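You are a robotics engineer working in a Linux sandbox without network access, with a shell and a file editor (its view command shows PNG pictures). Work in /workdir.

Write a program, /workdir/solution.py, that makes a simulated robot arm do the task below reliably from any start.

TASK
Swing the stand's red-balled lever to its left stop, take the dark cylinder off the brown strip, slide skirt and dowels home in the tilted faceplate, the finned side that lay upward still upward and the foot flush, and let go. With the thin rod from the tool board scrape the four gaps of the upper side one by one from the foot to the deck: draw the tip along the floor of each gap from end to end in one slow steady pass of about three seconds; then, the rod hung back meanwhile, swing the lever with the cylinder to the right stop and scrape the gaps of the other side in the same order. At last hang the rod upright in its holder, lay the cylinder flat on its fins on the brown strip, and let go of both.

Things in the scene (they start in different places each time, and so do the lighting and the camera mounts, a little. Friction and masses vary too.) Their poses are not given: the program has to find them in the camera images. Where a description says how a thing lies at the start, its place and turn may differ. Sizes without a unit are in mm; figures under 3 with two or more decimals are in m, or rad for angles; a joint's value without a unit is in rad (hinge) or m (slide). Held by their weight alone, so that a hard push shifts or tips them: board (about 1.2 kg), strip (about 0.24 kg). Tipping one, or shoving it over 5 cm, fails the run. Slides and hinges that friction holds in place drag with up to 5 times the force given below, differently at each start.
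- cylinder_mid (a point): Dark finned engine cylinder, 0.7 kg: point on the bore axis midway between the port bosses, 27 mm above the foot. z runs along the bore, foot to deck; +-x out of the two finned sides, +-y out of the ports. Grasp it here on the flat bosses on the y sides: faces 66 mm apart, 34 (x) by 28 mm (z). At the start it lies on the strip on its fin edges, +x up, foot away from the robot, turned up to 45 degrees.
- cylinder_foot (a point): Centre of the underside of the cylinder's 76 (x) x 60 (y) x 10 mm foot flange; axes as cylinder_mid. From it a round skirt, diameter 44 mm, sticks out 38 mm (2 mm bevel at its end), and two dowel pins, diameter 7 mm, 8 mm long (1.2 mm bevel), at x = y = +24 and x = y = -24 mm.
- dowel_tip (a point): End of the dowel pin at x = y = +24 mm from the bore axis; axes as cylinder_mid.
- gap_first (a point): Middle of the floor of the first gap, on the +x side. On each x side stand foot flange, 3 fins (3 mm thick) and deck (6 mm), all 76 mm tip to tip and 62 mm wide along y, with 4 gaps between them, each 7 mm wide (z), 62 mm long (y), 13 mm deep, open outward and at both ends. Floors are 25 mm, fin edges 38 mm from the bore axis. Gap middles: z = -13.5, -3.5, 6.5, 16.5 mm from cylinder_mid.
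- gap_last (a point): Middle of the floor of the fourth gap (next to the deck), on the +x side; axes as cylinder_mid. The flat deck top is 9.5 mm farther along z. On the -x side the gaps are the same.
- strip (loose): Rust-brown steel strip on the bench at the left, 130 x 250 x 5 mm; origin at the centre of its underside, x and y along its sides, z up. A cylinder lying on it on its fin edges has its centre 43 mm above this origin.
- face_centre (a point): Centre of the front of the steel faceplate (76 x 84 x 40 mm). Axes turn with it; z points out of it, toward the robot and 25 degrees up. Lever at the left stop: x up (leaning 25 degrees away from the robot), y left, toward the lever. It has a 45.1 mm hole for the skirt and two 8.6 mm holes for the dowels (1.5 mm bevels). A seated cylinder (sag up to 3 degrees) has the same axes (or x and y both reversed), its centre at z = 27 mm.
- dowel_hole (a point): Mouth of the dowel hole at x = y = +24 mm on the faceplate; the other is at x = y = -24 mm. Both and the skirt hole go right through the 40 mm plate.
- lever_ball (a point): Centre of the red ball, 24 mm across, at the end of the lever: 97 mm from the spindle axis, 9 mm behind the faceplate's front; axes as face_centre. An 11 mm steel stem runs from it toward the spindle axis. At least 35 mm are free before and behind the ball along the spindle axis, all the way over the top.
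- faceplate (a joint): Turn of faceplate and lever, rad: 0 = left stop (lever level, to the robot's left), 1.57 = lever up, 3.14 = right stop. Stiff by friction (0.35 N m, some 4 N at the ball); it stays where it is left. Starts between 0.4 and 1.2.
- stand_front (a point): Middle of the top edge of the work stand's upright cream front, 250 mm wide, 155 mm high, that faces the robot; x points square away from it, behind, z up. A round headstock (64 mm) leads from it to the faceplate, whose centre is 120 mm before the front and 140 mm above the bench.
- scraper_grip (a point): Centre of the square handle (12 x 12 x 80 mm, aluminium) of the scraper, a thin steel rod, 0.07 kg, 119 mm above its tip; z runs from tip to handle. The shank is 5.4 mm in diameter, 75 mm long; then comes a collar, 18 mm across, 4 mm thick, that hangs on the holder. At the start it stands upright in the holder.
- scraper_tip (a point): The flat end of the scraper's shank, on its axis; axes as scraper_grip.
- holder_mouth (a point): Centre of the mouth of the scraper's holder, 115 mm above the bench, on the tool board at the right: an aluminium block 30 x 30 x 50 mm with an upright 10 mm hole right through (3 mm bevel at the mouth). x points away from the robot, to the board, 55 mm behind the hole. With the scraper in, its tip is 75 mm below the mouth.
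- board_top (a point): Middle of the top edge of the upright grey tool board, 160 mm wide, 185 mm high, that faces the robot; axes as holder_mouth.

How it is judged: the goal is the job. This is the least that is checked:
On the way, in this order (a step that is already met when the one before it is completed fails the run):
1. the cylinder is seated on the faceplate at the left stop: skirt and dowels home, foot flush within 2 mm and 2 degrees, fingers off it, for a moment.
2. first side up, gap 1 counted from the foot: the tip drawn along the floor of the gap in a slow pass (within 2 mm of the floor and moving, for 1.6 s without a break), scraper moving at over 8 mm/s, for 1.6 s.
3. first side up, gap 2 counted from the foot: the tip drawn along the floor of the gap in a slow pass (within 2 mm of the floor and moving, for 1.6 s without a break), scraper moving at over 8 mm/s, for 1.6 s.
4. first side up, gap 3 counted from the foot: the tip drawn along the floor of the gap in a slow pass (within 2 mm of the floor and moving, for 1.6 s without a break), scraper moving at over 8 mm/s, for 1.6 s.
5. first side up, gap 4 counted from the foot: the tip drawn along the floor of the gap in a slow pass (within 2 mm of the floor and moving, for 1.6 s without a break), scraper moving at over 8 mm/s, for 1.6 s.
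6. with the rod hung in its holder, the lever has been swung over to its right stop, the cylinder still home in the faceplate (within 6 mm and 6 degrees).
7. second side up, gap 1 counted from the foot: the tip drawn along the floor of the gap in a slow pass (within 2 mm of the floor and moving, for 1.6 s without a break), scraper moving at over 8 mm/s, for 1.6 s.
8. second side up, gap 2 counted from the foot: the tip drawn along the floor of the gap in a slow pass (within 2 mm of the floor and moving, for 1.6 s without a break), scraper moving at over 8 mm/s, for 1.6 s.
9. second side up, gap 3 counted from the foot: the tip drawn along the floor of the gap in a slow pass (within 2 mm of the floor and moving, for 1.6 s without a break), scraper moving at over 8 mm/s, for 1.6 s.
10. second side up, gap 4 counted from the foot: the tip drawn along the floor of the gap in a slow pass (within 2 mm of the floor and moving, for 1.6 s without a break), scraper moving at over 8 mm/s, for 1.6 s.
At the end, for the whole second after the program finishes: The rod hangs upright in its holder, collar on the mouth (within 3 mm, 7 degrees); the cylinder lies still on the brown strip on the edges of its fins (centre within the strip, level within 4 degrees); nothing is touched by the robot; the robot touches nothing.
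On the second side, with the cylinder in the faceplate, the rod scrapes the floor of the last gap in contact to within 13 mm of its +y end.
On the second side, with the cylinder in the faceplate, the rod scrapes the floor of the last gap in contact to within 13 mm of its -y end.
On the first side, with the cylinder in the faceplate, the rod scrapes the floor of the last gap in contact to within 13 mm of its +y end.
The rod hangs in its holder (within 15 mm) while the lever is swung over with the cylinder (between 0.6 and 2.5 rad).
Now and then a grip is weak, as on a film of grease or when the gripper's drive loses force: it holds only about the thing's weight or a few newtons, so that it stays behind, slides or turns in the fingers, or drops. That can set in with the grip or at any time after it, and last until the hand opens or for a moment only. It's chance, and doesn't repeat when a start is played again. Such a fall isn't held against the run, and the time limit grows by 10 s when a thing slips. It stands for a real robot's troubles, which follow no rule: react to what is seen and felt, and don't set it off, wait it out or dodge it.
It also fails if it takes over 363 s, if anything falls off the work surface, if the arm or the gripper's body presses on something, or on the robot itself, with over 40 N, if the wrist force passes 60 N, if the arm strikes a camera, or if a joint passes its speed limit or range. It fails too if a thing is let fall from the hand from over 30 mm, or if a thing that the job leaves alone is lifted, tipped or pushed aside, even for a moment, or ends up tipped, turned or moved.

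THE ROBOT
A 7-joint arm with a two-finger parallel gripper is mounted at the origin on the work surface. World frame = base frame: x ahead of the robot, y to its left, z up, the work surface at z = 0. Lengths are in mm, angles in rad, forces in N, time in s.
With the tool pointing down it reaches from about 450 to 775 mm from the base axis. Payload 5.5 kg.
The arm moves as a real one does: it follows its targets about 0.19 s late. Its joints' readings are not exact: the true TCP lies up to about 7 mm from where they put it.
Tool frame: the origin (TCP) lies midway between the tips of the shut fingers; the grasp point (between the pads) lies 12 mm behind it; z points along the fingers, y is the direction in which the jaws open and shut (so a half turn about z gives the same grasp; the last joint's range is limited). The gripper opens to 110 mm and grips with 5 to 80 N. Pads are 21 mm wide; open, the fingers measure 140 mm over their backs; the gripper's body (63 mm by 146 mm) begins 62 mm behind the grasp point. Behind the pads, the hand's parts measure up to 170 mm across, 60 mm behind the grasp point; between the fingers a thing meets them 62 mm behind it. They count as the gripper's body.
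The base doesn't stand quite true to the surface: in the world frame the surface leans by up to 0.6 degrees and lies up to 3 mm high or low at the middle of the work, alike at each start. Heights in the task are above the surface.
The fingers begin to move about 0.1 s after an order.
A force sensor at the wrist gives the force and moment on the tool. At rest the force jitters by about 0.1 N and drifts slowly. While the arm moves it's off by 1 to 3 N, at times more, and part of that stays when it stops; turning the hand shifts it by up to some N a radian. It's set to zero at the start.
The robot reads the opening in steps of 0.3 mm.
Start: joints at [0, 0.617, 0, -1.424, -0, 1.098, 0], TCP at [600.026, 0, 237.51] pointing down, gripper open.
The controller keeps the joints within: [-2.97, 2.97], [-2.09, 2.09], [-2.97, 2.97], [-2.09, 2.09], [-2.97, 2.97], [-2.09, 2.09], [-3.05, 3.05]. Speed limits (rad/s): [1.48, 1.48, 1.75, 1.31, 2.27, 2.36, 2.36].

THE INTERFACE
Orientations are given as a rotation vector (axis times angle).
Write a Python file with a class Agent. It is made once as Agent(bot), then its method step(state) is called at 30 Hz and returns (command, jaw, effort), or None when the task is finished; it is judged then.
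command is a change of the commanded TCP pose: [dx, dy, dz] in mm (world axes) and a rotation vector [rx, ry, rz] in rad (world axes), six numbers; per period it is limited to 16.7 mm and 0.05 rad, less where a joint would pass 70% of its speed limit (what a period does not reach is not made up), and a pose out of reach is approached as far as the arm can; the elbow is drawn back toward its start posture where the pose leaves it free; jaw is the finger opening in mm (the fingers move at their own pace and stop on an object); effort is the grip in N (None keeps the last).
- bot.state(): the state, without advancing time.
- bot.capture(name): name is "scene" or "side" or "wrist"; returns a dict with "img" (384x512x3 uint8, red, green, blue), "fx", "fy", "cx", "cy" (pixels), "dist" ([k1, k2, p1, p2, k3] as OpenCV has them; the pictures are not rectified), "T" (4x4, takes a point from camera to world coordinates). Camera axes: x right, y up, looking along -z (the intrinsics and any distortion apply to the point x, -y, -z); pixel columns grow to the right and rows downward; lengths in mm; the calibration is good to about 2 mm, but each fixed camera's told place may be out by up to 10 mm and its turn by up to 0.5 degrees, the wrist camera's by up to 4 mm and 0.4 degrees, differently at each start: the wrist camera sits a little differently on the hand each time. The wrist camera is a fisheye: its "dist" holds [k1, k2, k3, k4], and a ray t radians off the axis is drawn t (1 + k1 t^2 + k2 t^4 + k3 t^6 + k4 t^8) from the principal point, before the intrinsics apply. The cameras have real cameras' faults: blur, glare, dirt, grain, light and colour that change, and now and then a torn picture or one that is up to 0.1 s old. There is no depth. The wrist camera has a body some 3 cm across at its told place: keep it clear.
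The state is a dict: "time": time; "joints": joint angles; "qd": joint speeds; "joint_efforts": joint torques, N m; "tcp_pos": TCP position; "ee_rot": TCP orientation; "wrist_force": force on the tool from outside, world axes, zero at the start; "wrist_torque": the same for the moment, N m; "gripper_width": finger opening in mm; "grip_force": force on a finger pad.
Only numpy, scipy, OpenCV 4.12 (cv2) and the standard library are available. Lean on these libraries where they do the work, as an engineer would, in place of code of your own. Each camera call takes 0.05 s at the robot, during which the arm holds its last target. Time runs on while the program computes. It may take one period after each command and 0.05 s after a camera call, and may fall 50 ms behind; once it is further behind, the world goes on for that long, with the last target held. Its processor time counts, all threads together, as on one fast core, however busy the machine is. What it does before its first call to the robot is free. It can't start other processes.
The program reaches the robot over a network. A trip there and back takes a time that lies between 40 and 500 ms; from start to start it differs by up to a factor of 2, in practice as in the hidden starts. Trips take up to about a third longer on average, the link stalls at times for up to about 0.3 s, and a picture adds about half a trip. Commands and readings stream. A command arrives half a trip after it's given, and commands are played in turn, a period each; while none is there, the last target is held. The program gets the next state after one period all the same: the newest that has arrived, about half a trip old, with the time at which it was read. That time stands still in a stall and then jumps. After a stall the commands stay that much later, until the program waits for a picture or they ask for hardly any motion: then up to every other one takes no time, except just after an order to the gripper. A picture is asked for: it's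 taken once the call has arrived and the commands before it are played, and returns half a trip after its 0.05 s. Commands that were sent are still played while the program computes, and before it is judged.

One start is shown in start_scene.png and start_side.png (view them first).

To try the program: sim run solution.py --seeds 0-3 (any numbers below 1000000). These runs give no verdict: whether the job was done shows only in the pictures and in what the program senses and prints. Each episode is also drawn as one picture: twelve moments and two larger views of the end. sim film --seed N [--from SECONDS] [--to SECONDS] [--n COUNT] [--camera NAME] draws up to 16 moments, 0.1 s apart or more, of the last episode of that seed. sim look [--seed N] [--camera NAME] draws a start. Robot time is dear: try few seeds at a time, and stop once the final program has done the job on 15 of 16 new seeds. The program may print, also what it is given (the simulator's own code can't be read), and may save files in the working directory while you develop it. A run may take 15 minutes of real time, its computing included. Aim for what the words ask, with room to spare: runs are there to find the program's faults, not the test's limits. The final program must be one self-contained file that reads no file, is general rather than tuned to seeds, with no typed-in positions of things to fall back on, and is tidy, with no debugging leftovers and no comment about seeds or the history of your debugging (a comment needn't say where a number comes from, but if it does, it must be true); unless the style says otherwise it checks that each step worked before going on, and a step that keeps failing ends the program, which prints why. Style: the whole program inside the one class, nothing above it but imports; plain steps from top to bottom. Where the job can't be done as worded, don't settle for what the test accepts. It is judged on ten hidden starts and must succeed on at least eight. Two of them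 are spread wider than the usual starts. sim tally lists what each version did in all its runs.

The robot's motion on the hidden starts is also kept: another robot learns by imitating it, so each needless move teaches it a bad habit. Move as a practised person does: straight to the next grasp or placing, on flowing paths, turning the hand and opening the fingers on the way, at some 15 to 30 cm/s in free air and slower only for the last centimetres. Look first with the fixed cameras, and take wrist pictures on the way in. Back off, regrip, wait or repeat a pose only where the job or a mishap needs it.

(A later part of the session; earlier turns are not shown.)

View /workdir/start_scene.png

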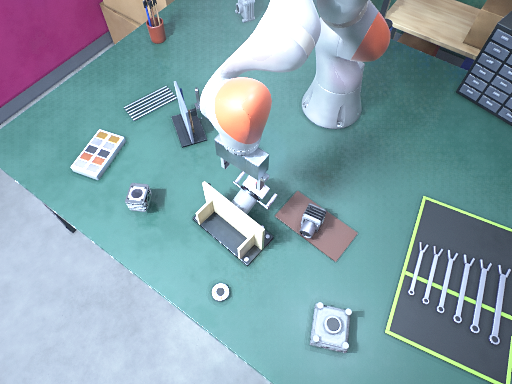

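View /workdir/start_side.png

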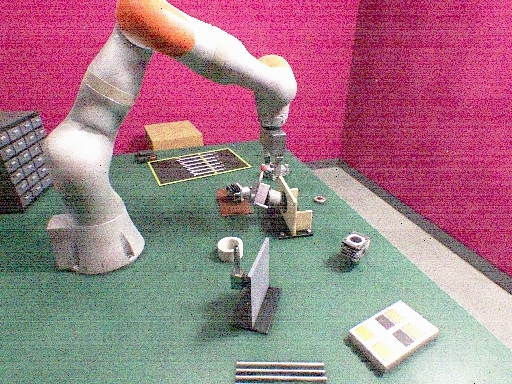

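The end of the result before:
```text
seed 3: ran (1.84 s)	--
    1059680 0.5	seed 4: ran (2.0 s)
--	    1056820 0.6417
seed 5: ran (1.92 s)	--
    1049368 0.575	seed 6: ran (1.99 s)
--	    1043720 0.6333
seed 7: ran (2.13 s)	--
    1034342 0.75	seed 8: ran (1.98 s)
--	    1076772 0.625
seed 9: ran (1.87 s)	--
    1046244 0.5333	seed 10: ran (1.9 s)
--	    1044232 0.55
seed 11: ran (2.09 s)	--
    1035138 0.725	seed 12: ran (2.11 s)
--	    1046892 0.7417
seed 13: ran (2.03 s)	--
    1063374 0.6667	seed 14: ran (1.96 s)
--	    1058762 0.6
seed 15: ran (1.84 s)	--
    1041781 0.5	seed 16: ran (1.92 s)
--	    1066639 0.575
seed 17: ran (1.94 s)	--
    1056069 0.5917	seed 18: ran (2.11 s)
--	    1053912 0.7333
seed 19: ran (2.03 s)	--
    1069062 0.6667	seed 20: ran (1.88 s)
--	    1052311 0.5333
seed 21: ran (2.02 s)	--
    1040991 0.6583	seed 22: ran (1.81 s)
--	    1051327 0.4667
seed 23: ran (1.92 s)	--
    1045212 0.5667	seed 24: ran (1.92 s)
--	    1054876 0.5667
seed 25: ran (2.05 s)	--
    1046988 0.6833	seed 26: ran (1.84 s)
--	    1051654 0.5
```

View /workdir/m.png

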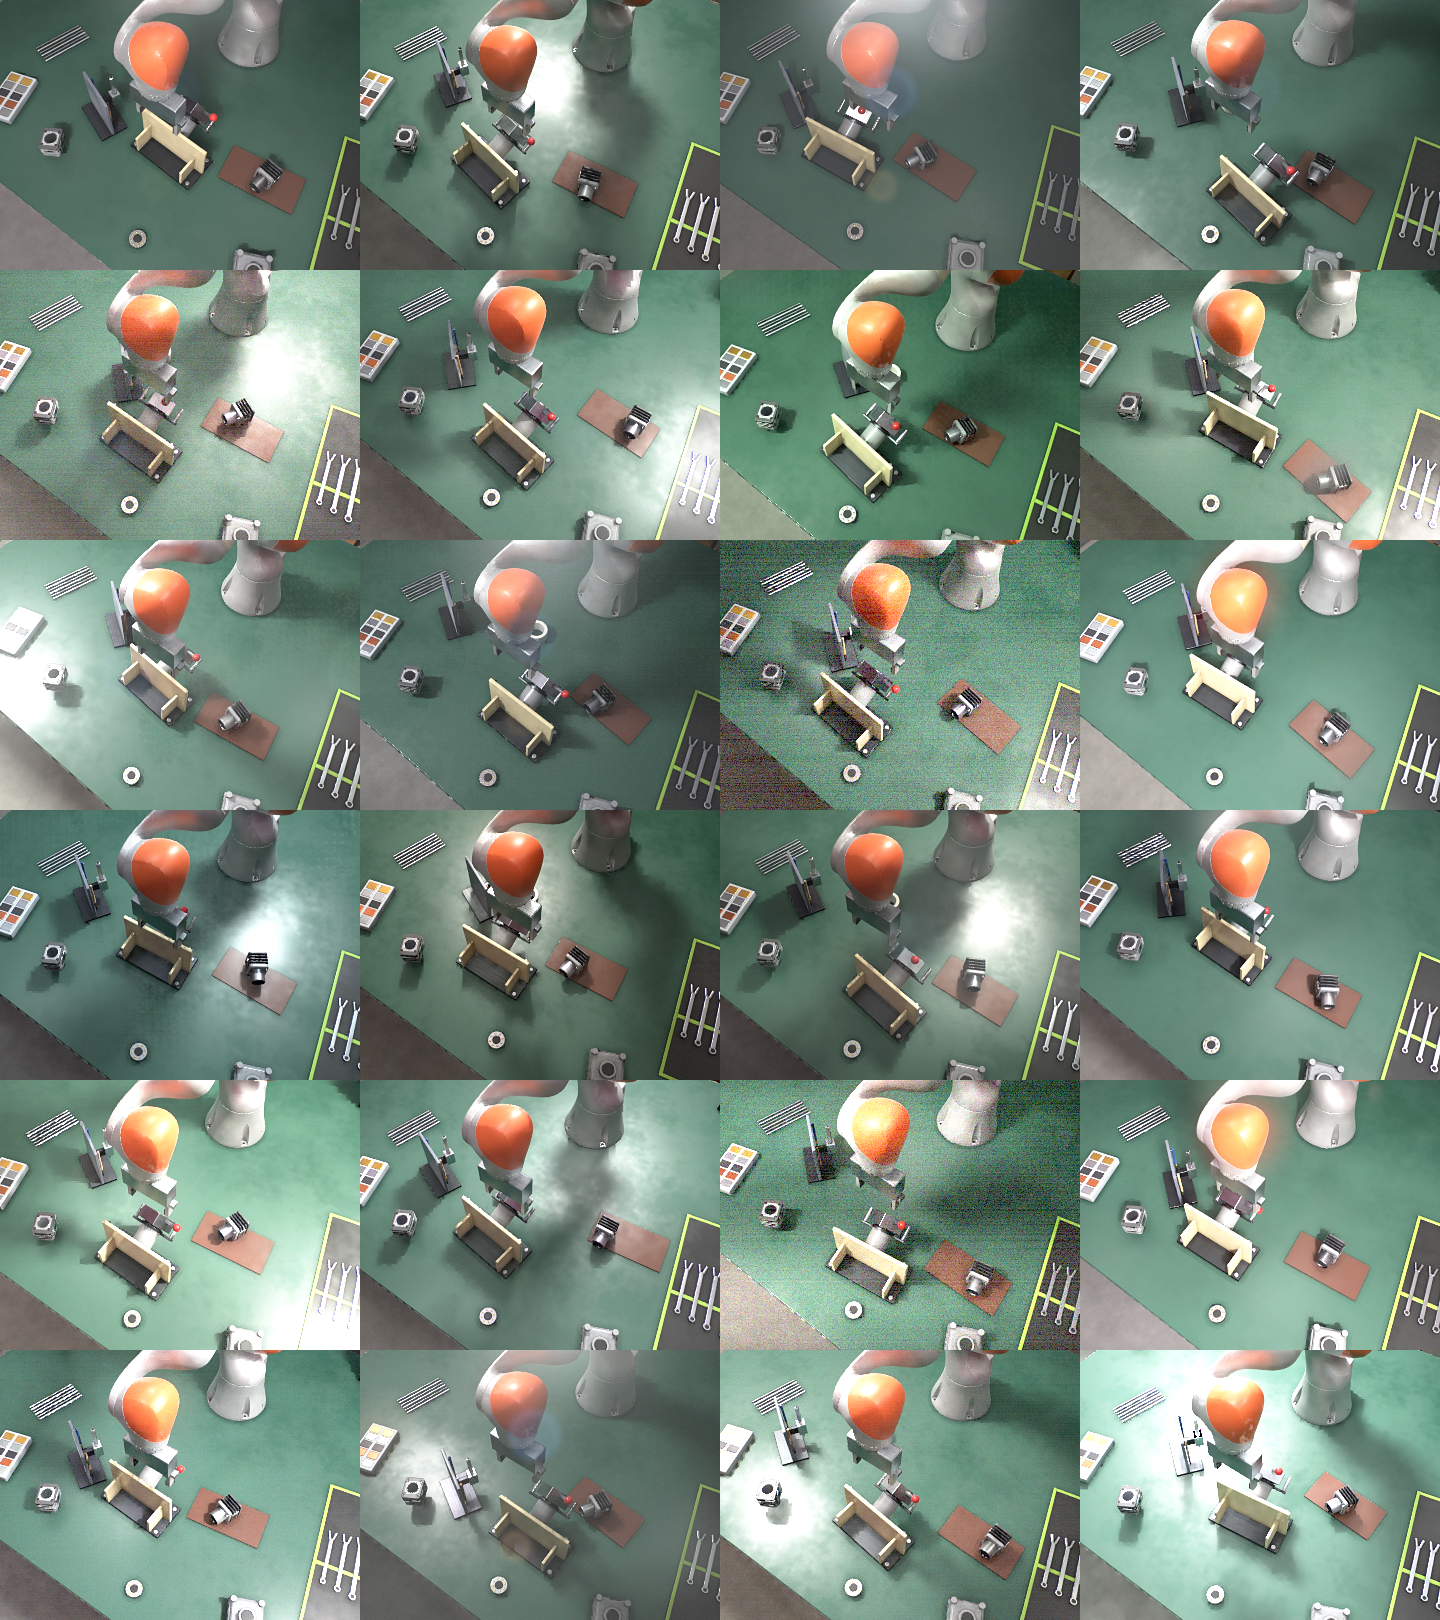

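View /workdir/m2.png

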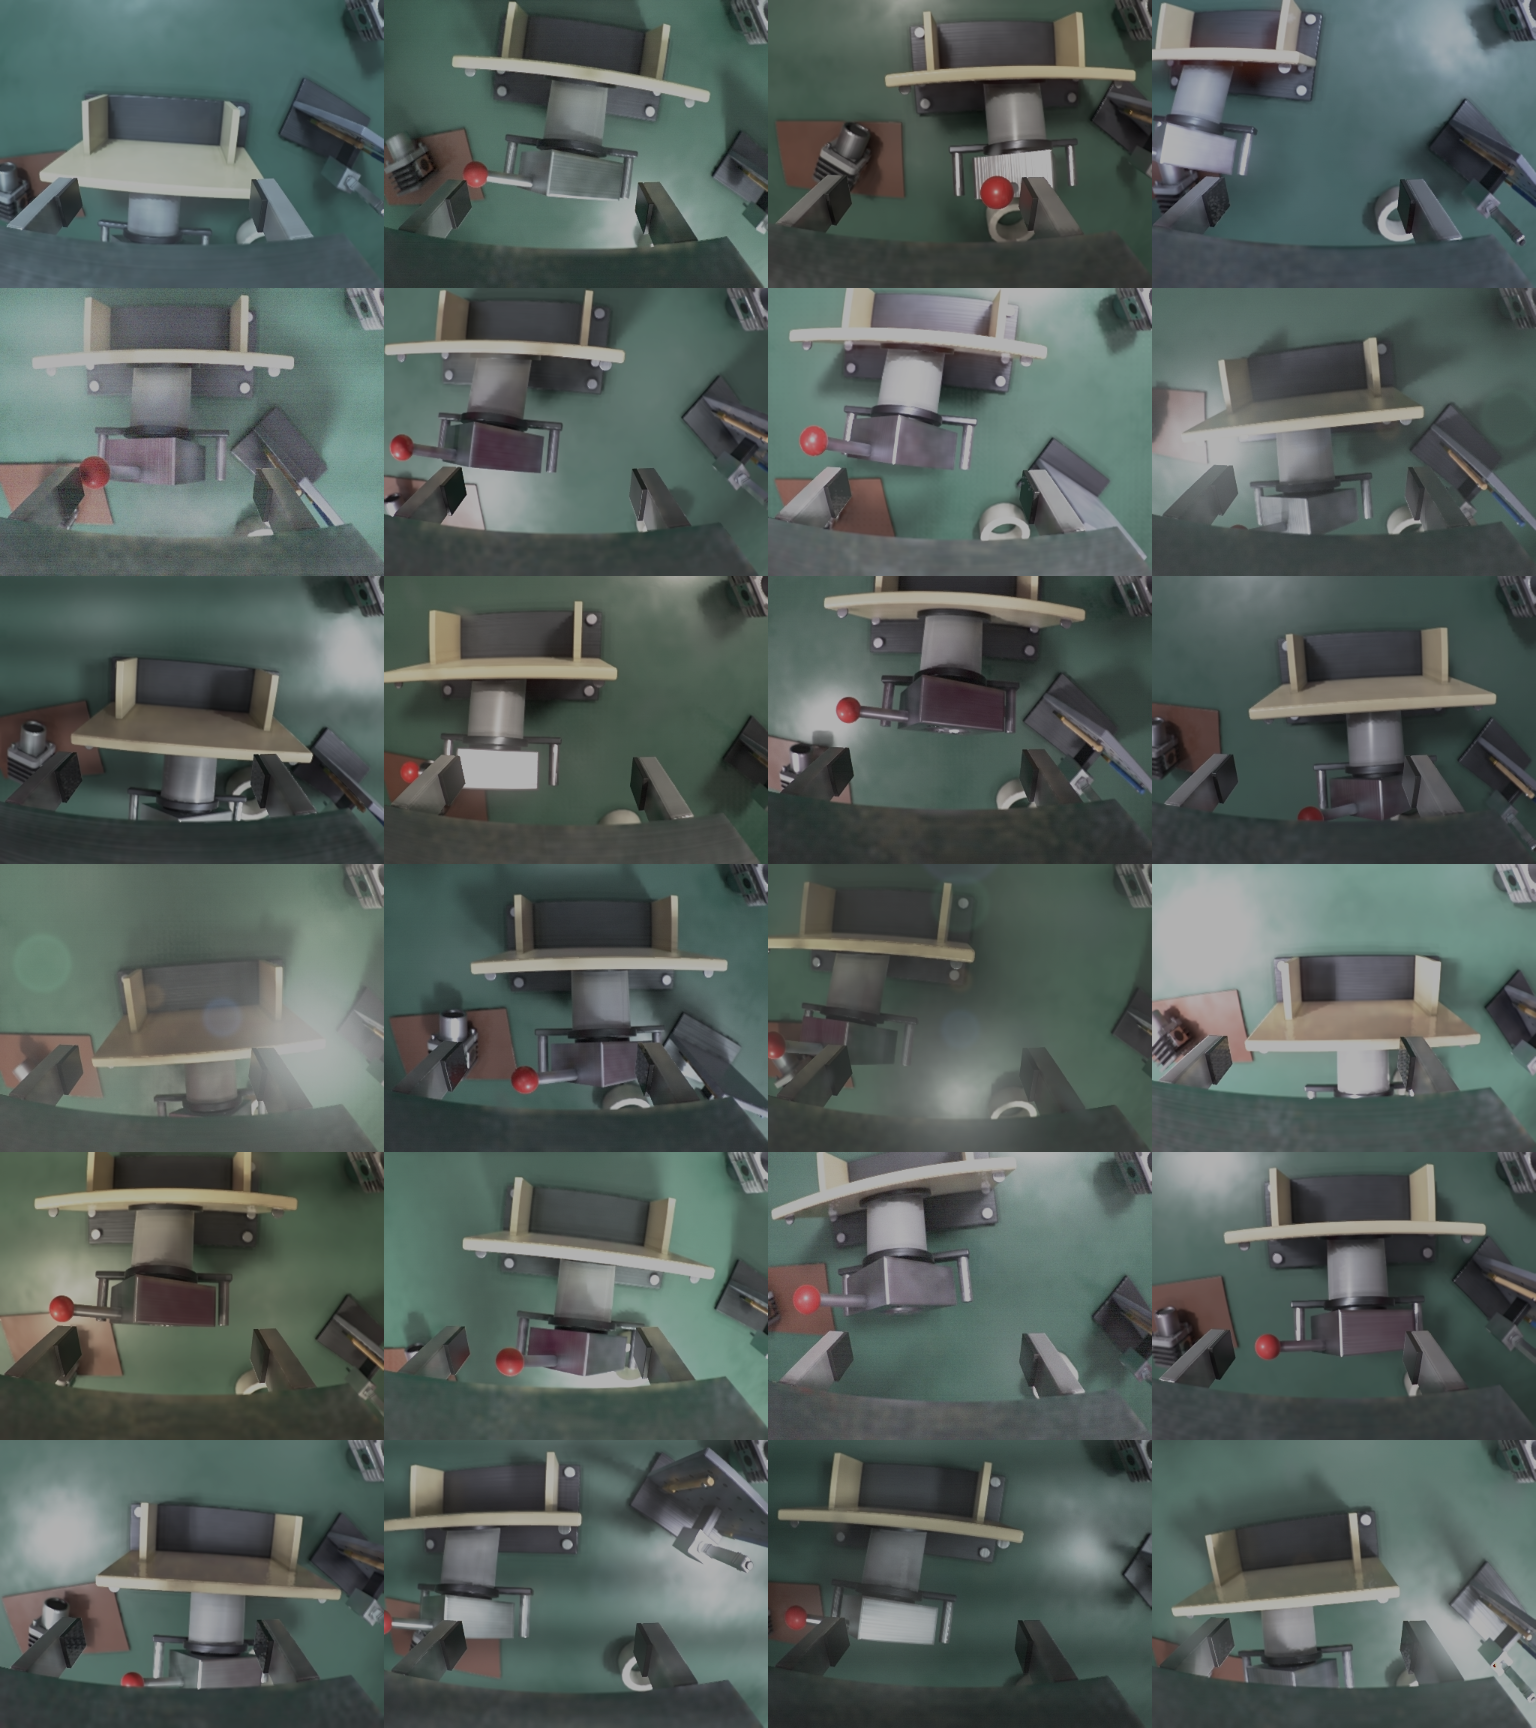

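```bash
cd /workdir; cat > tri.py <<'E'
import pickle,glob,cv2,numpy as np
np.set_printoptions(precision=1,suppress=True)
def ray(c,u,v):
    K=np.array([[c['fx'],0,c['cx']],[0,c['fy'],c['cy']],[0,0,1]]);p=np.array([[[u,v]]],float)
    x,y=(cv2.fisheye.undistortPoints(p,K,c['dist']) if len(c['dist'])==4 else cv2.undistortPoints(p,K,c['dist']))[0,0]
    d=c['T'][:3,:3]@[x,-y,-1];return c['T'][:3,3],d/np.linalg.norm(d)
def tri(rs):
    A=sum(np.eye(3)-np.outer(d,d) for o,d in rs);b=sum((np.eye(3)-np.outer(d,d))@o for o,d in rs);return np.linalg.solve(A,b)
def onz(r,z): return r[0]+r[1]*(z-r[0][2])/r[1][2]
if __name__=='__main__':
    P,L=pickle.load(open(sorted(glob.glob('d/survey*'))[1],'rb'));W=[c for c in P if c['name']=='wrist']
    def R(x,y):
        i=1+int(x>=819)+2*int(y>=614);return ray(W[i],(x%819+.5)/1.6-.5,(y%614+.5)/1.6-.5)
    pts=dict(topL=[(90,14),(949,184),(696,707)],topR=[(586,44),(1381,224),(1023,736)],baseFL=[(182,121),(1019,301),(571,795)],baseFR=[(518,152),(1334,338),(1086,794)],
      boltL=[(196,103),(1033,284),(597,778)],boltR=[(497,129),(1310,316),(1066,778)],ribR=[(1311,137),(1025,630)],ball=[(124,189),(973,332)],pinR=[(429,281),(1248,445),(962,912)],
      crossR=[(451,190),(1265,366),(985,845)],crossL=[(186,163),(1024,331),(690,884)],fb=[(546,61),(1349,240),(1014,746)],fb2=[(507,84),(1316,272),(1063,742)],
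      mouth=[(735,103),(1522,264),(1211,748)],bTL=[(1486,92),(1130,618)],bbase=[(731,148),(1529,316),(1308,773)])
    X={k:tri([R(*p) for p in v]) for k,v in pts.items()}
    o=(X['topL']+X['topR'])/2;y=X['topL']-X['topR'];y[2]=0;y/=np.linalg.norm(y);M=np.array([[y[1],-y[0],0],y,[0,0,1]]);o[2]=0
    for k,v in X.items():print(k,v,M@(v-o))
    print(M@(onz(R(1099,649),8)-o), M@(onz(R(1077,659),14)-o))
    for k,p in dict(a=(1131,703),b=(1308,773),c=(1331,726)).items():print(onz(R(*p),6))
    print(onz(R(1395,706),185),onz(R(1390,716),185))
    ims=[cv2.resize(c['img'][y:y+130,x:x+170,::-1],None,fx=4.5,fy=4.5,interpolation=cv2.INTER_CUBIC) for c,x,y in [(W[1],100,70),(W[2],342,90),(W[3],130,200),(W[1],0,210)]]
    P,L=pickle.load(open(sorted(glob.glob('d/survey*'))[0],'rb'));W=[c for c in P if c['name']=='wrist']
    ims+=[cv2.resize(c['img'][y:y+130,x:x+170,::-1],None,fx=4.5,fy=4.5,interpolation=cv2.INTER_CUBIC) for c,x,y in [(W[1],342,90),(W[1],310,210)]]
    cv2.imwrite('m.png',np.vstack([np.hstack(ims[i:i+2]) for i in (0,2,4)]))
E
python3 tri.py
```

View /workdir/m.png

```text
topL [606.6 143.7 153.9] [ -0.  122.5 153.9]
topR [575.7 -99.3 156.4] [  -0.  -122.5  156.4]
baseFL [553.7 152.7   8.7] [-53.6 124.7   8.7]
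baseFR [524.1 -98.4  13. ] [ -51.3 -128.1   13. ]
boltL [566.2 137.5  16.6] [-39.2 111.2  16.6]
boltR [540.  -81.3  14.6] [ -37.7 -109.1   14.6]
ribR [655.2 -75.1  88.1] [ 75.8 -88.4  88.1]
ball [515.1  89.6 211.5] [-84.   57.3 211.5]
pinR [457.9 -29.3 127.9] [-125.7  -67.9  127.9]
crossR [501.5 -41.4 101.1] [-80.9 -74.4 101.1]
crossL [521.2 108.8 105. ] [-80.3  77.1 105. ]
fb [570.2 -85.4 137.5] [  -7.2 -109.4  137.5]
fb2 [571.1 -84.8  30.8] [  -6.4 -108.7   30.8]
mouth [ 563.  -207.6  119.4] [   1.1 -231.5  119.4]
bTL [ 641.4 -164.5  178.6] [  73.4 -178.8  178.6]
bbase [ 540.8 -286.3   -0.5] [ -11.  -312.4   -0.5]
[  74.1 -125.     8. ] [  63.8 -108.6   14. ]
[ 600.  -137.9    6. ]
[ 539.4 -285.9    6. ]
[ 580.3 -304.8    6. ]
[ 587.7 -304.5  185. ] [ 582.2 -301.8  185. ]
```

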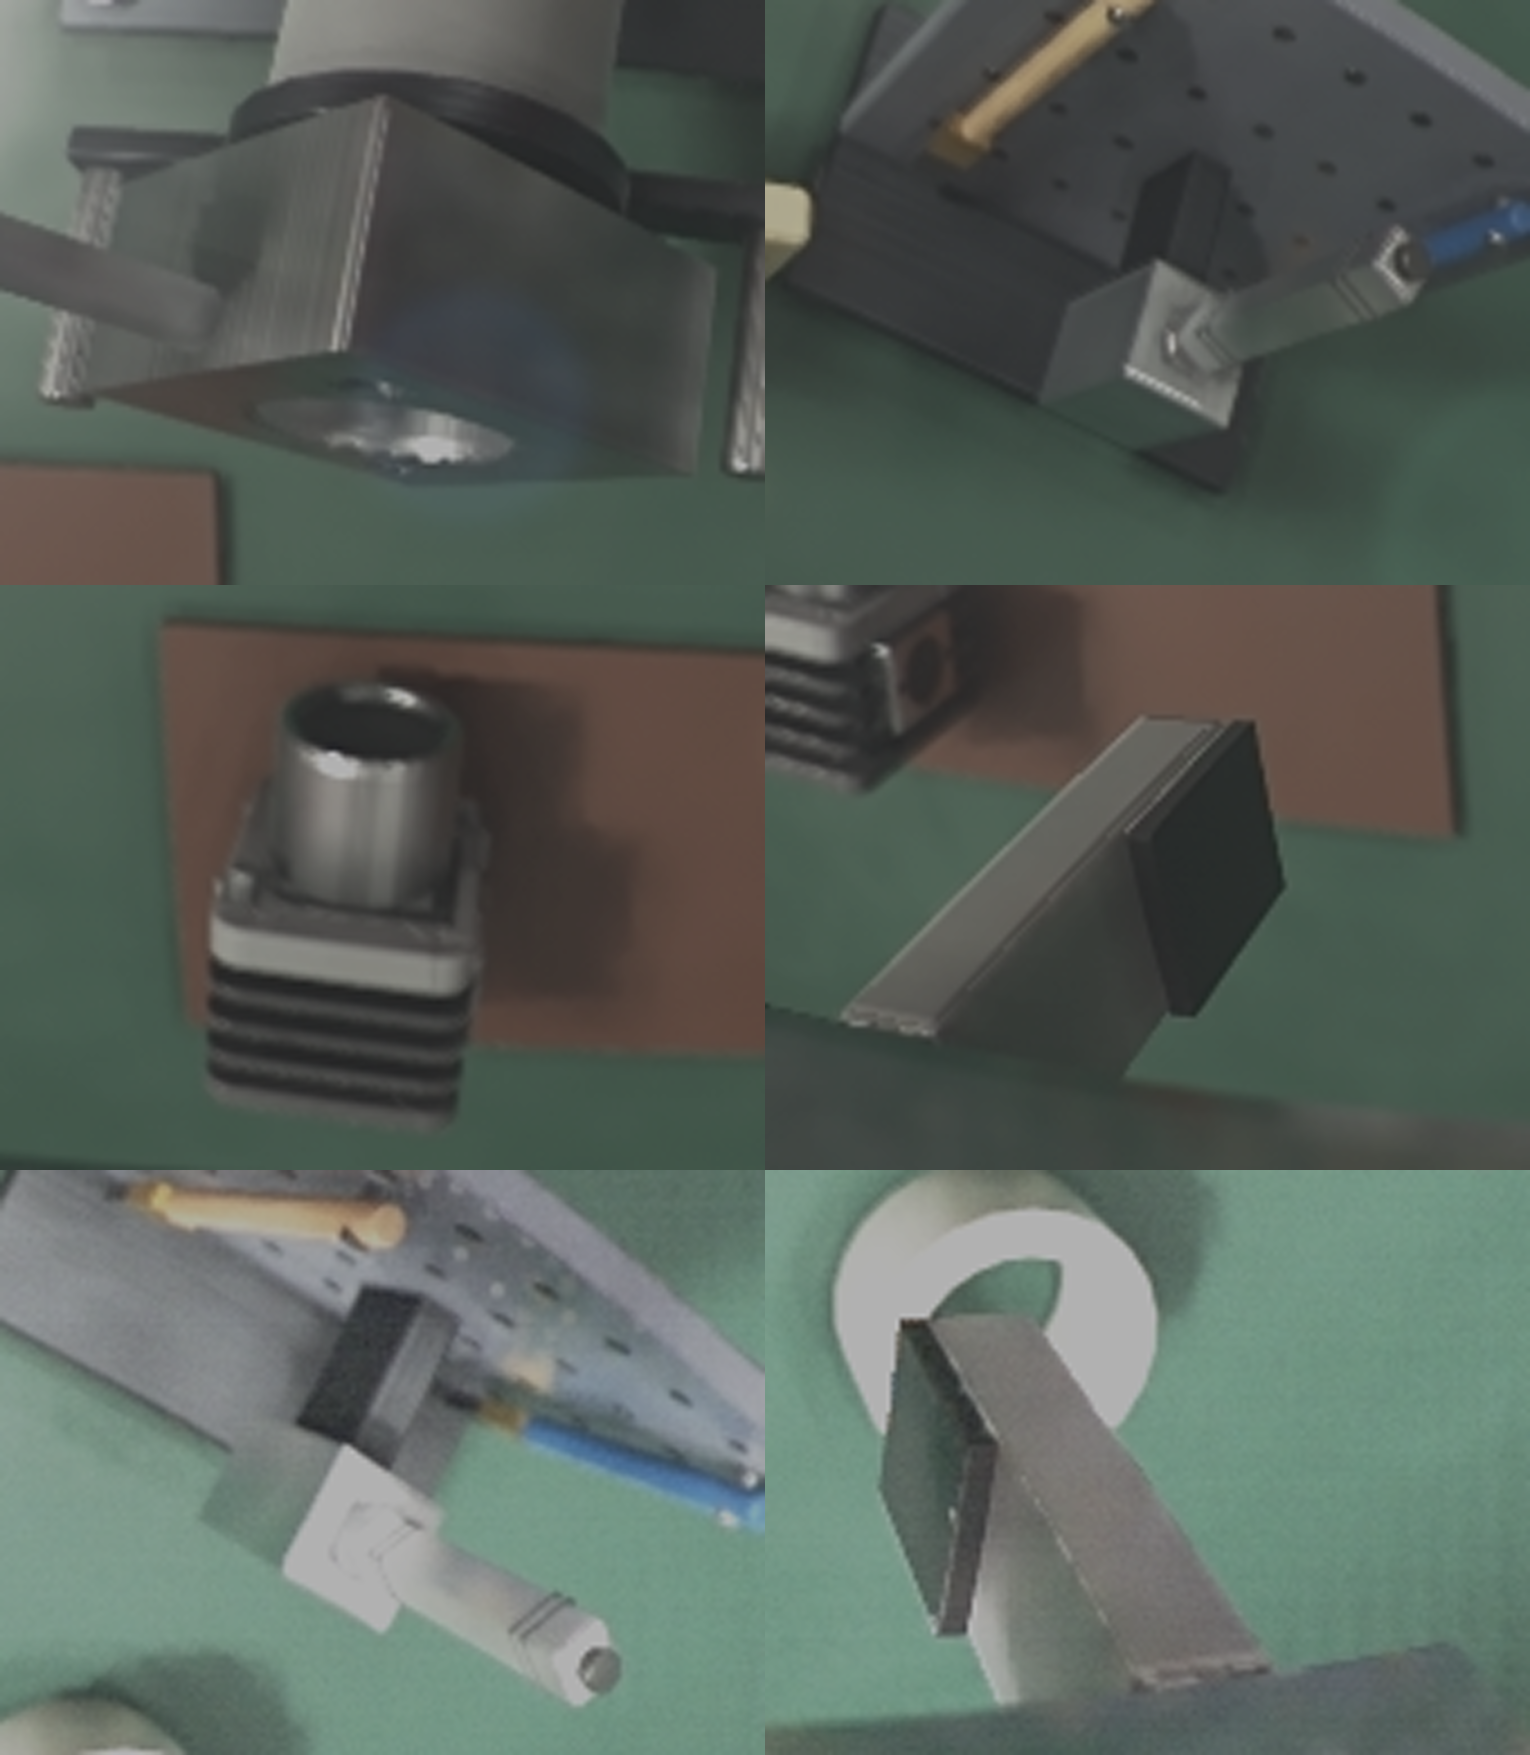

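```bash
cd /workdir; cat > vis.txt <<'E'
    # ------------------------------------------------------------------ geometry

    @staticmethod
    def pose(p=(0, 0, 0), r=(0, 0, 0)):
        """4x4 pose from a position and a rotation vector."""
        T = np.eye(4)
        T[:3, :3] = cv2.Rodrigues(np.array(r, float))[0]
        T[:3, 3] = p
        return T

    @staticmethod
    def axes(p, y, z):
        """4x4 pose at p with the given z axis and its y axis as near to y as may be."""
        z = np.array(z, float) / norm(z)
        x = np.cross(y, z)
        x /= norm(x)
        T = np.eye(4)
        T[:3] = np.column_stack([x, np.cross(z, x), z, p])
        return T

    @staticmethod
    def turn(T):
        return Rotation.from_matrix(T[:3, :3]).as_rotvec()

    @staticmethod
    def apply(T, points):
        return np.asarray(points, float) @ T[:3, :3].T + T[:3, 3]

    def nudged(self, T, d):
        """T moved by d[:3] and turned by d[3:6] in its own axes."""
        return T @ self.pose(d[:3], d[3:6])

    # ------------------------------------------------------------------ shapes

    def box(self, x, y, z, weight=1.0, frame=None, corner=0.0):
        """Box over three ranges; its edges along z may be rounded. Weight 0: it only hides things."""
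        span = np.sort(np.array([x, y, z], float), axis=1)
        T = self.pose(span.mean(1))
        return dict(kind='box', T=T if frame is None else frame @ T, half=np.ptp(span, axis=1) / 2,
                    weight=weight, corner=corner)

    def post(self, a, b, radius, weight=1.0, rims=(-1, 1), frame=None):
        """Round bar from a to b; rims tells which of its two ends show an edge."""
        a, b = np.array(a, float), np.array(b, float)
        T = self.axes((a + b) / 2, np.eye(3)[np.argmin(abs(b - a))], b - a)
        return dict(kind='post', T=T if frame is None else frame @ T,
                    half=np.array([radius, radius, norm(b - a) / 2]), weight=weight, rims=rims)

    def sphere(self, centre, radius, weight=1.0):
        return dict(kind='ball', T=self.pose(centre), half=np.full(3, float(radius)), weight=weight)

    def shape(self, parts):
        """Collect parts, with the straight edges of the boxes and what hidden() needs."""
        lines = []
        for part in parts:
            if part['kind'] == 'box' and part['weight']:
                for i, a, b in product(range(3), (-1, 1), (-1, 1)):
                    end = np.roll([1.0, a, b], i) * part['half']
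                    if i == 2:
                        end[:2] -= np.sign(end[:2]) * 0.29 * part['corner']
                    else:
                        end[i] -= part['corner']
                    start = end * np.roll([-1, 1, 1], i)
                    lines.append([*self.apply(part['T'], [start, end]).ravel(), part['weight']])
        return dict(parts=parts, lines=np.array(lines).reshape(-1, 7),
                    inverse=np.array([inv(part['T']) for part in parts]),
                    core=np.array([part['half'] - 0.25 for part in parts]),
                    kind=np.array([part['kind'] for part in parts]))

    def outline(self, shape, eye, pitch):
        """Points on the edges and contours of a shape seen from eye, with tangents and weights."""
        lines, arcs = [shape['lines']], []
        for part in shape['parts']:
            if part['kind'] == 'box' or not part['weight']:
                continue
            T, (radius, _, half), weight = part['T'], part['half'], part['weight']
            if part['kind'] == 'ball':
                sight = eye - T[:3, 3]
                k = radius / norm(sight)
                T = self.axes(T[:3, 3] + sight * k * k, (0.3, 0.9, 0.1), sight)
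                radius, levels = radius * np.sqrt(1 - min(k, 0.9) ** 2), [0]
            else:
                ex, ey, _ = (eye - T[:3, 3]) @ T[:3, :3]
                levels = [half * side for side in part['rims']]
                if np.hypot(ex, ey) > radius:
                    for a in np.arctan2(ey, ex) + np.arccos(radius / np.hypot(ex, ey)) * np.array([-1, 1]):
                        ends = [[radius * np.cos(a), radius * np.sin(a), z] for z in (-half, half)]
                        lines.append([[*self.apply(T, ends).ravel(), weight]])
            a = np.linspace(0, 2 * np.pi, max(6, int(6.3 * radius / pitch)), endpoint=False)
            ring = np.outer(np.cos(a), T[:3, 0]) + np.outer(np.sin(a), T[:3, 1])
            along = np.outer(-np.sin(a), T[:3, 0]) + np.outer(np.cos(a), T[:3, 1])
            arcs += [np.column_stack([T[:3, 3] + z * T[:3, 2] + radius * ring, along, np.full(len(a), weight)])
                     for z in levels]
        lines = np.vstack(lines)
        run = lines[:, 3:6] - lines[:, :3]
        length = norm(run, axis=1)
        count = (length / pitch + 0.3).astype(int)
        i = np.repeat(np.arange(len(lines)), count)
        share = (np.arange(len(i)) - (np.cumsum(count) - count)[i] + 0.5) / count[i]
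        rows = np.column_stack([lines[i, :3] + run[i] * share[:, None], run[i] / length[i, None], lines[i, 6]])
        return np.vstack([rows] + arcs)

    def hidden(self, shape, eye, points):
        """Which points lie behind or inside the shape, seen from eye (all in the shape's frame)."""
        rot, core = shape['inverse'][:, :3, :3], shape['core']
        o = ((rot @ eye + shape['inverse'][:, :3, 3]) / core).astype(np.float32)[:, :, None]
        d = ((rot / core[:, :, None]) @ (points - eye).T).astype(np.float32) + np.float32(1e-7)
        near, far = (-np.sign(d) - o) / d, (np.sign(d) - o) / d
        for kind, n in (('post', 2), ('ball', 3)):
            k = shape['kind'] == kind
            if k.any():
                ok, dk = o[k, :n], d[k, :n]
                a, b, c = (dk * dk).sum(1), (ok * dk).sum(1), (ok * ok).sum(1) - 1
                disc = b * b - a * c
                root = np.where(disc > 0, np.sqrt(abs(disc)), -a)
                near[k, 0], far[k, 0] = (-b - root) / a, (-b + root) / a
        near, far = near.max(1), far.min(1)
        return ((near < far) & (near < 1) & (far > 0)).any(0)

    # ------------------------------------------------------------------ seeing

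    def prepare(self, view):
        """Add the smoothed picture and its level of grain to a capture."""
        image = view['img'].astype(np.float32)
        view['smooth'] = cv2.GaussianBlur(image, (0, 0), 0.8)
        step = norm(view['smooth'][2::4, ::4] - view['smooth'][:-2:4, ::4], axis=2) / 2
        view['grain'] = max(float(np.median(step)), 0.7)
        return view

    def project(self, view, points):
        """Pixels of world points."""
        T = view['T']
        c = (points - T[:3, 3]) @ T[:3, :3]
        x, y, z = c[..., 0], -c[..., 1], -c[..., 2]
        k = view['dist']
        if len(k) == 4:
            r = np.sqrt(x * x + y * y) + 1e-9
            t = np.arctan2(r, z)
            t2 = t * t
            scale = t * (1 + t2 * (k[0] + t2 * (k[1] + t2 * (k[2] + t2 * k[3])))) / r
            x, y = x * scale, y * scale
        else:
            z = np.maximum(z, 1.0)
            x, y = x / z, y / z
            r2 = x * x + y * y
            scale = 1 + r2 * (k[0] + r2 * (k[1] + r2 * k[4]))
            x, y = (x * scale + 2 * k[2] * x * y + k[3] * (r2 + 2 * x * x),
                    y * scale + 2 * k[3] * x * y + k[2] * (r2 + 2 * y * y))
        return np.stack([x * view['fx'] + view['cx'], y * view['fy'] + view['cy']], -1)

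    def inside(self, pixels, margin=3):
        return ((pixels > margin) & (pixels < np.array([511, 383]) - margin)).all(-1)

    def visible(self, view, things, others, spacing):
        """Visible edge points of things [(shape, pose)]: index, point, pixel, normal, weight, tangent."""
        eye = view['T'][:3, 3]
        rows = []
        for i, (shape, T) in enumerate(things):
            own_eye = self.apply(inv(T), eye)
            reach = np.median(norm(self.apply(shape['inverse'].mean(0), own_eye)[None], axis=1))
            reach = max(reach, np.median([norm(own_eye - part['T'][:3, 3]) for part in shape['parts']]))
            edge = self.outline(shape, own_eye, spacing * reach / view['fx'])
            rows.append(np.column_stack([np.full(len(edge), i), edge, self.apply(T, edge[:, :3]),
                                         edge[:, 3:6] @ T[:3, :3].T]))
        rows = np.vstack(rows)
        rows = rows[self.inside(self.project(view, rows[:, 8:11]))]
        for shape, T in list(things) + list(others) + view['robot']:
            back = inv(T)
            rows = rows[~self.hidden(shape, self.apply(back, eye), self.apply(back, rows[:, 8:11]))]
        pixel = self.project(view, rows[:, 8:11])
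        along = self.project(view, rows[:, 8:11] + 0.1 * rows[:, 11:14]) - pixel
        length = norm(along, axis=1) + 1e-9
        squeeze = np.minimum(length * norm(rows[:, 8:11] - eye, axis=1) / (0.1 * view['fx']), 1)
        return dict(index=rows[:, 0].astype(int), point=rows[:, 1:4], tangent=rows[:, 4:7], pixel=pixel,
                    normal=along[:, ::-1] * (1, -1) / length[:, None], weight=rows[:, 7] * squeeze)

    def edge_profiles(self, view, edge, reach):
        """Across each edge point, per pixel: strength (0..1) and exact offset of picture edges."""
        across = np.arange(-reach - 2, reach + 3, dtype=np.float32)[None, :, None]
        normal = edge['normal'].astype(np.float32)[:, None]
        grid = edge['pixel'].astype(np.float32)[:, None] + across * normal
        side = normal[..., ::-1] * np.float32([1.7, -1.7])
        colour = sum(cv2.remap(view['smooth'], grid + k * side, None, cv2.INTER_LINEAR,
                               borderMode=cv2.BORDER_REPLICATE) for k in (-1, 0, 1))
        slope = norm(colour[:, 2:] - colour[:, :-2], axis=2) / 6
        left, mid, right = slope[:, :-2], slope[:, 1:-1], slope[:, 2:]
        peak = (mid > left) & (mid >= right)
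        offset = across[:, 2:-2, 0] + peak * 0.5 * (right - left) / np.maximum(2 * mid - left - right, 1e-6)
        return peak * mid ** 2 / (mid ** 2 + (3 * view['grain']) ** 2), offset

    def fit(self, views, place, sigma, others=(), reach=12, start=None):
        """Fit the parameters q of place(q) -> [(shape, pose)] to the pictures' edges.

        sigma is the doubt about q = 0. Returns q, the share of the edges that were found,
        and the doubt that remains."""
        sigma = np.array(sigma, float)
        n = len(sigma)
        q = np.zeros(n) if start is None else np.array(start) / sigma
        for stage, span in enumerate((reach, min(reach, 6), 4)):
            things = place(q * sigma)
            moved = np.array([[T for _, T in place((q + 0.01 * e) * sigma)] for e in np.eye(n)])
            rows = []
            for view in views:
                edge = self.visible(view, things, others, 5 if view['fixed'] else 7)
                if len(edge['index']):
                    M = moved[:, edge['index'], :3]
                    shifted = self.project(view, (M[..., :3] @ edge['point'][:, :, None])[..., 0] + M[..., 3])
                    rows.append((((shifted - edge['pixel']) * edge['normal']).sum(2).T / 0.01, edge['weight'],
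                                 *self.edge_profiles(view, edge, span)))
            if sum(len(row[1]) for row in rows) < 12:
                return q * sigma, 0.0, sigma
            J, weight, strength, offset = (np.concatenate(column) for column in zip(*rows))
            step = self.search(J, weight, strength, q) if stage == 0 and reach > 4 else np.zeros(n)
            line = np.arange(len(J))
            for width in ((2.5, 2, 1.5), (2, 1.5, 1.2, 1.2), (1.2, 1, 1, 1))[stage]:
                miss = offset - (J @ step)[:, None]
                match = strength / (1 + (miss / width) ** 2) ** 2
                best = match.argmax(1)
                w = 0.3 * weight * match[line, best]
                H = J.T @ (J * w[:, None]) + np.eye(n)
                step = np.linalg.solve(H, J.T @ (w * offset[line, best]) - q)
            q = q + step
        found = (strength * np.exp(-0.5 * (miss / 1.2) ** 2)).max(1)
        return q * sigma, float(weight @ found / weight.sum()), np.sqrt(np.diag(inv(H))) * sigma

    def search(self, J, weight, strength, q):
        """Random search for the step that lays most edge points on picture edges."""
        count, width = strength.shape
        keep = self.random.permutation(count)[:350]
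        J, weight, strength = J[keep].astype(np.float32), weight[keep], strength[keep].astype(np.float32)
        base = (np.arange(len(keep)) * (width + 2))[None]
        steps, n = np.zeros((1, len(q))), len(q)
        stiffness, modes = np.linalg.eigh(J.T @ J / len(J))
        pixel_move = 1 / np.sqrt(np.maximum(stiffness, 1e-9))
        for scatter, blur, survivors in ((width / 4.5, 2.0, 30), (2.0, 1.4, 15), (1.2, 1.0, 6), (0.6, 1.0, 1)):
            table = cv2.GaussianBlur(strength, (9, 1), blur)
            table = np.pad(np.minimum(table * blur * 2.5, 1), ((0, 0), (1, 1)), mode='mean').ravel()
            noise = self.random.normal(size=(700, n)) * np.minimum(scatter * pixel_move, 0.9) @ modes.T
            steps = np.vstack([steps, steps[self.random.integers(len(steps), size=700)] + noise])
            column = np.clip(steps.astype(np.float32) @ J.T + (width / 2 + 1), 0, width + 1).astype(np.int32)
            score = table[base + column] @ weight - 0.8 * ((q + steps) ** 2).sum(1)
            steps = steps[np.argsort(-score)[:survivors]]
        return steps[0]

    def edge_maps(self, view, spread):
        """Per edge direction (8), how much more edge there is near a pixel than round about."""
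        gx, gy = (cv2.Sobel(view['smooth'], cv2.CV_32F, i, 1 - i, scale=0.125) for i in (1, 0))
        xx, yy, xy = (cv2.blur(cv2.transform(a * b, np.ones((1, 3))), (3, 3))
                      for a, b in ((gx, gx), (gy, gy), (gx, gy)))
        total = xx + yy + (4 * view['grain']) ** 2
        maps = []
        for a in np.arange(8) * np.pi / 4:
            m = np.maximum(((xx - yy) * np.float32(np.cos(a)) + xy * np.float32(2 * np.sin(a))) / total, 0) ** 2
            m = cv2.blur(cv2.dilate(m, np.ones((spread, spread))), (3, 3))
            m -= 0.7 * cv2.blur(m, (6 * spread + 1,) * 2)
            m[[0, -1]] = m[:, [0, -1]] = 0
            maps.append(m)
        return np.array(maps)

    def scan(self, views, shape, turns, spots, pitch, count=4):
        """Best poses of a shape among the poses `turns` shifted to each of the `spots`."""
        score = np.zeros((len(turns), len(spots)))
        middle = spots.mean(0)
        for view in views:
            spread = int(np.clip(pitch * view['fx'] / norm(view['T'][:3, 3] - middle), 1, 15)) | 1
            if spread not in view:
                view[spread] = self.edge_maps(view, spread)
            bare = dict(view, robot=[])
            for i, T in enumerate(turns):
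                edge = self.visible(bare, [(shape, self.pose(middle) @ T)], (), 6)
                keep = self.random.permutation(np.flatnonzero(edge['weight'] > 0.3))[:90]
                if len(keep) > 10:
                    points = self.apply(T, edge['point'][keep]).astype(np.float32)
                    pixel = self.project(dict(view, T=view['T'].astype(np.float32), dist=list(map(float, view['dist']))),
                                         points[None] + spots[:, None].astype(np.float32)) + 0.5
                    bins = np.round(np.arctan2(*edge['normal'][keep].T[::-1]) * 8 / np.pi).astype(int) % 8
                    score[i] += view[spread][bins, np.clip(pixel[..., 1], 0, 383).astype(np.int32),
                                             np.clip(pixel[..., 0], 0, 511).astype(np.int32)].mean(1)
        best = []
        for _ in range(count):
            i, j = np.unravel_index(score.argmax(), score.shape)
            best.append(self.pose(spots[j]) @ turns[i])
            alike = [norm(T[:3] - turns[i][:3]) < 0.4 for T in turns]
            score[np.ix_(alike, norm(spots - spots[j], axis=1) < 2.5 * pitch)] = -1
        return best

    def grid(self, x, y, pitch):
        return np.array(list(product(np.arange(x[0], x[1] + 1, pitch), np.arange(y[0], y[1] + 1, pitch), [0.0])))

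E
cat > lib.py <<'E'
import pickle,glob,time,cv2,numpy as np
from itertools import product
from numpy.linalg import inv,norm
from scipy.spatial.transform import Rotation
np.set_printoptions(precision=2,suppress=True,linewidth=160)
exec('class V:\n'+open('/workdir/vis.txt').read())
a=V(); a.random=np.random.default_rng(0)
def tcp(st): return a.pose(st['tcp_pos'],st['ee_rot'])
def draw(a,view,things,others=(),scale=2,crop=None,col=(0,0,255)):
    im=cv2.resize(view['img'][...,::-1],None,fx=scale,fy=scale,interpolation=cv2.INTER_CUBIC)
    e=a.visible(view,things,others,4)
    for p in e['pixel']: cv2.circle(im,tuple(((p+.5)*scale*8-4).astype(int)),7,col,-1,cv2.LINE_AA,3)
    if crop:
        c=(e['pixel'].mean(0) if len(e['pixel']) else np.array([256,192]))*scale; x=int(np.clip(c[0]-crop[0]/2,0,im.shape[1]-crop[0])); y=int(np.clip(c[1]-crop[1]/2,0,im.shape[0]-crop[1]))
        im=im[y:y+crop[1],x:x+crop[0]]
    return im
def sheet(ims,n,f='m.png'):
    ims=list(ims)
    while len(ims)%n: ims.append(ims[0]*0)
    cv2.imwrite(f,np.vstack([np.hstack(ims[i:i+n]) for i in range(0,len(ims),n)]))
E
cat > t1.py <<'E'
from lib import *
D=[pickle.load(open(f,'rb'))[0] for f in sorted(glob.glob('d/s*.pkl'))]
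P0=dict(px=10.5,pt=3.,pz=24.,fx=10.5,f0=3.,f1=15.,fz=60.,ft=0.,p1=0.)
def hand(w,p):
    parts=[]
    for s in(-1,1):
        parts+=[a.box((-p['px'],p['px']),(s*w/2,s*(w/2+p['pt'])),(-p['pz'],p['p1'])),a.box((-p['fx'],p['fx']),(s*(w/2+p['f0']),s*(w/2+p['f1'])),(-p['fz'],p['ft']))]
    parts.append(a.box((-31.5,31.5),(-73,73),(-130,-74),0))
    return a.shape(parts)
ims=[]
for P in D[:6]:
    v=a.prepare(P[2]);v['fixed']=False;v['robot']=[];H=tcp(v['st']);print(inv(H)@v['T'] if not ims else '')
    h=hand(v['st']['gripper_width'],P0)
    ims.append(draw(a,v,[(h,H)],scale=3)[650:])
sheet(ims[:3],1)
E
python3 t1.py
```

View /workdir/m.png

```text
[[   0.     -0.96   -0.29  -73.97]
 [  -1.     -0.     -0.    -18.63]
 [  -0.      0.29   -0.96 -136.51]
 [   0.      0.      0.      1.  ]]
```

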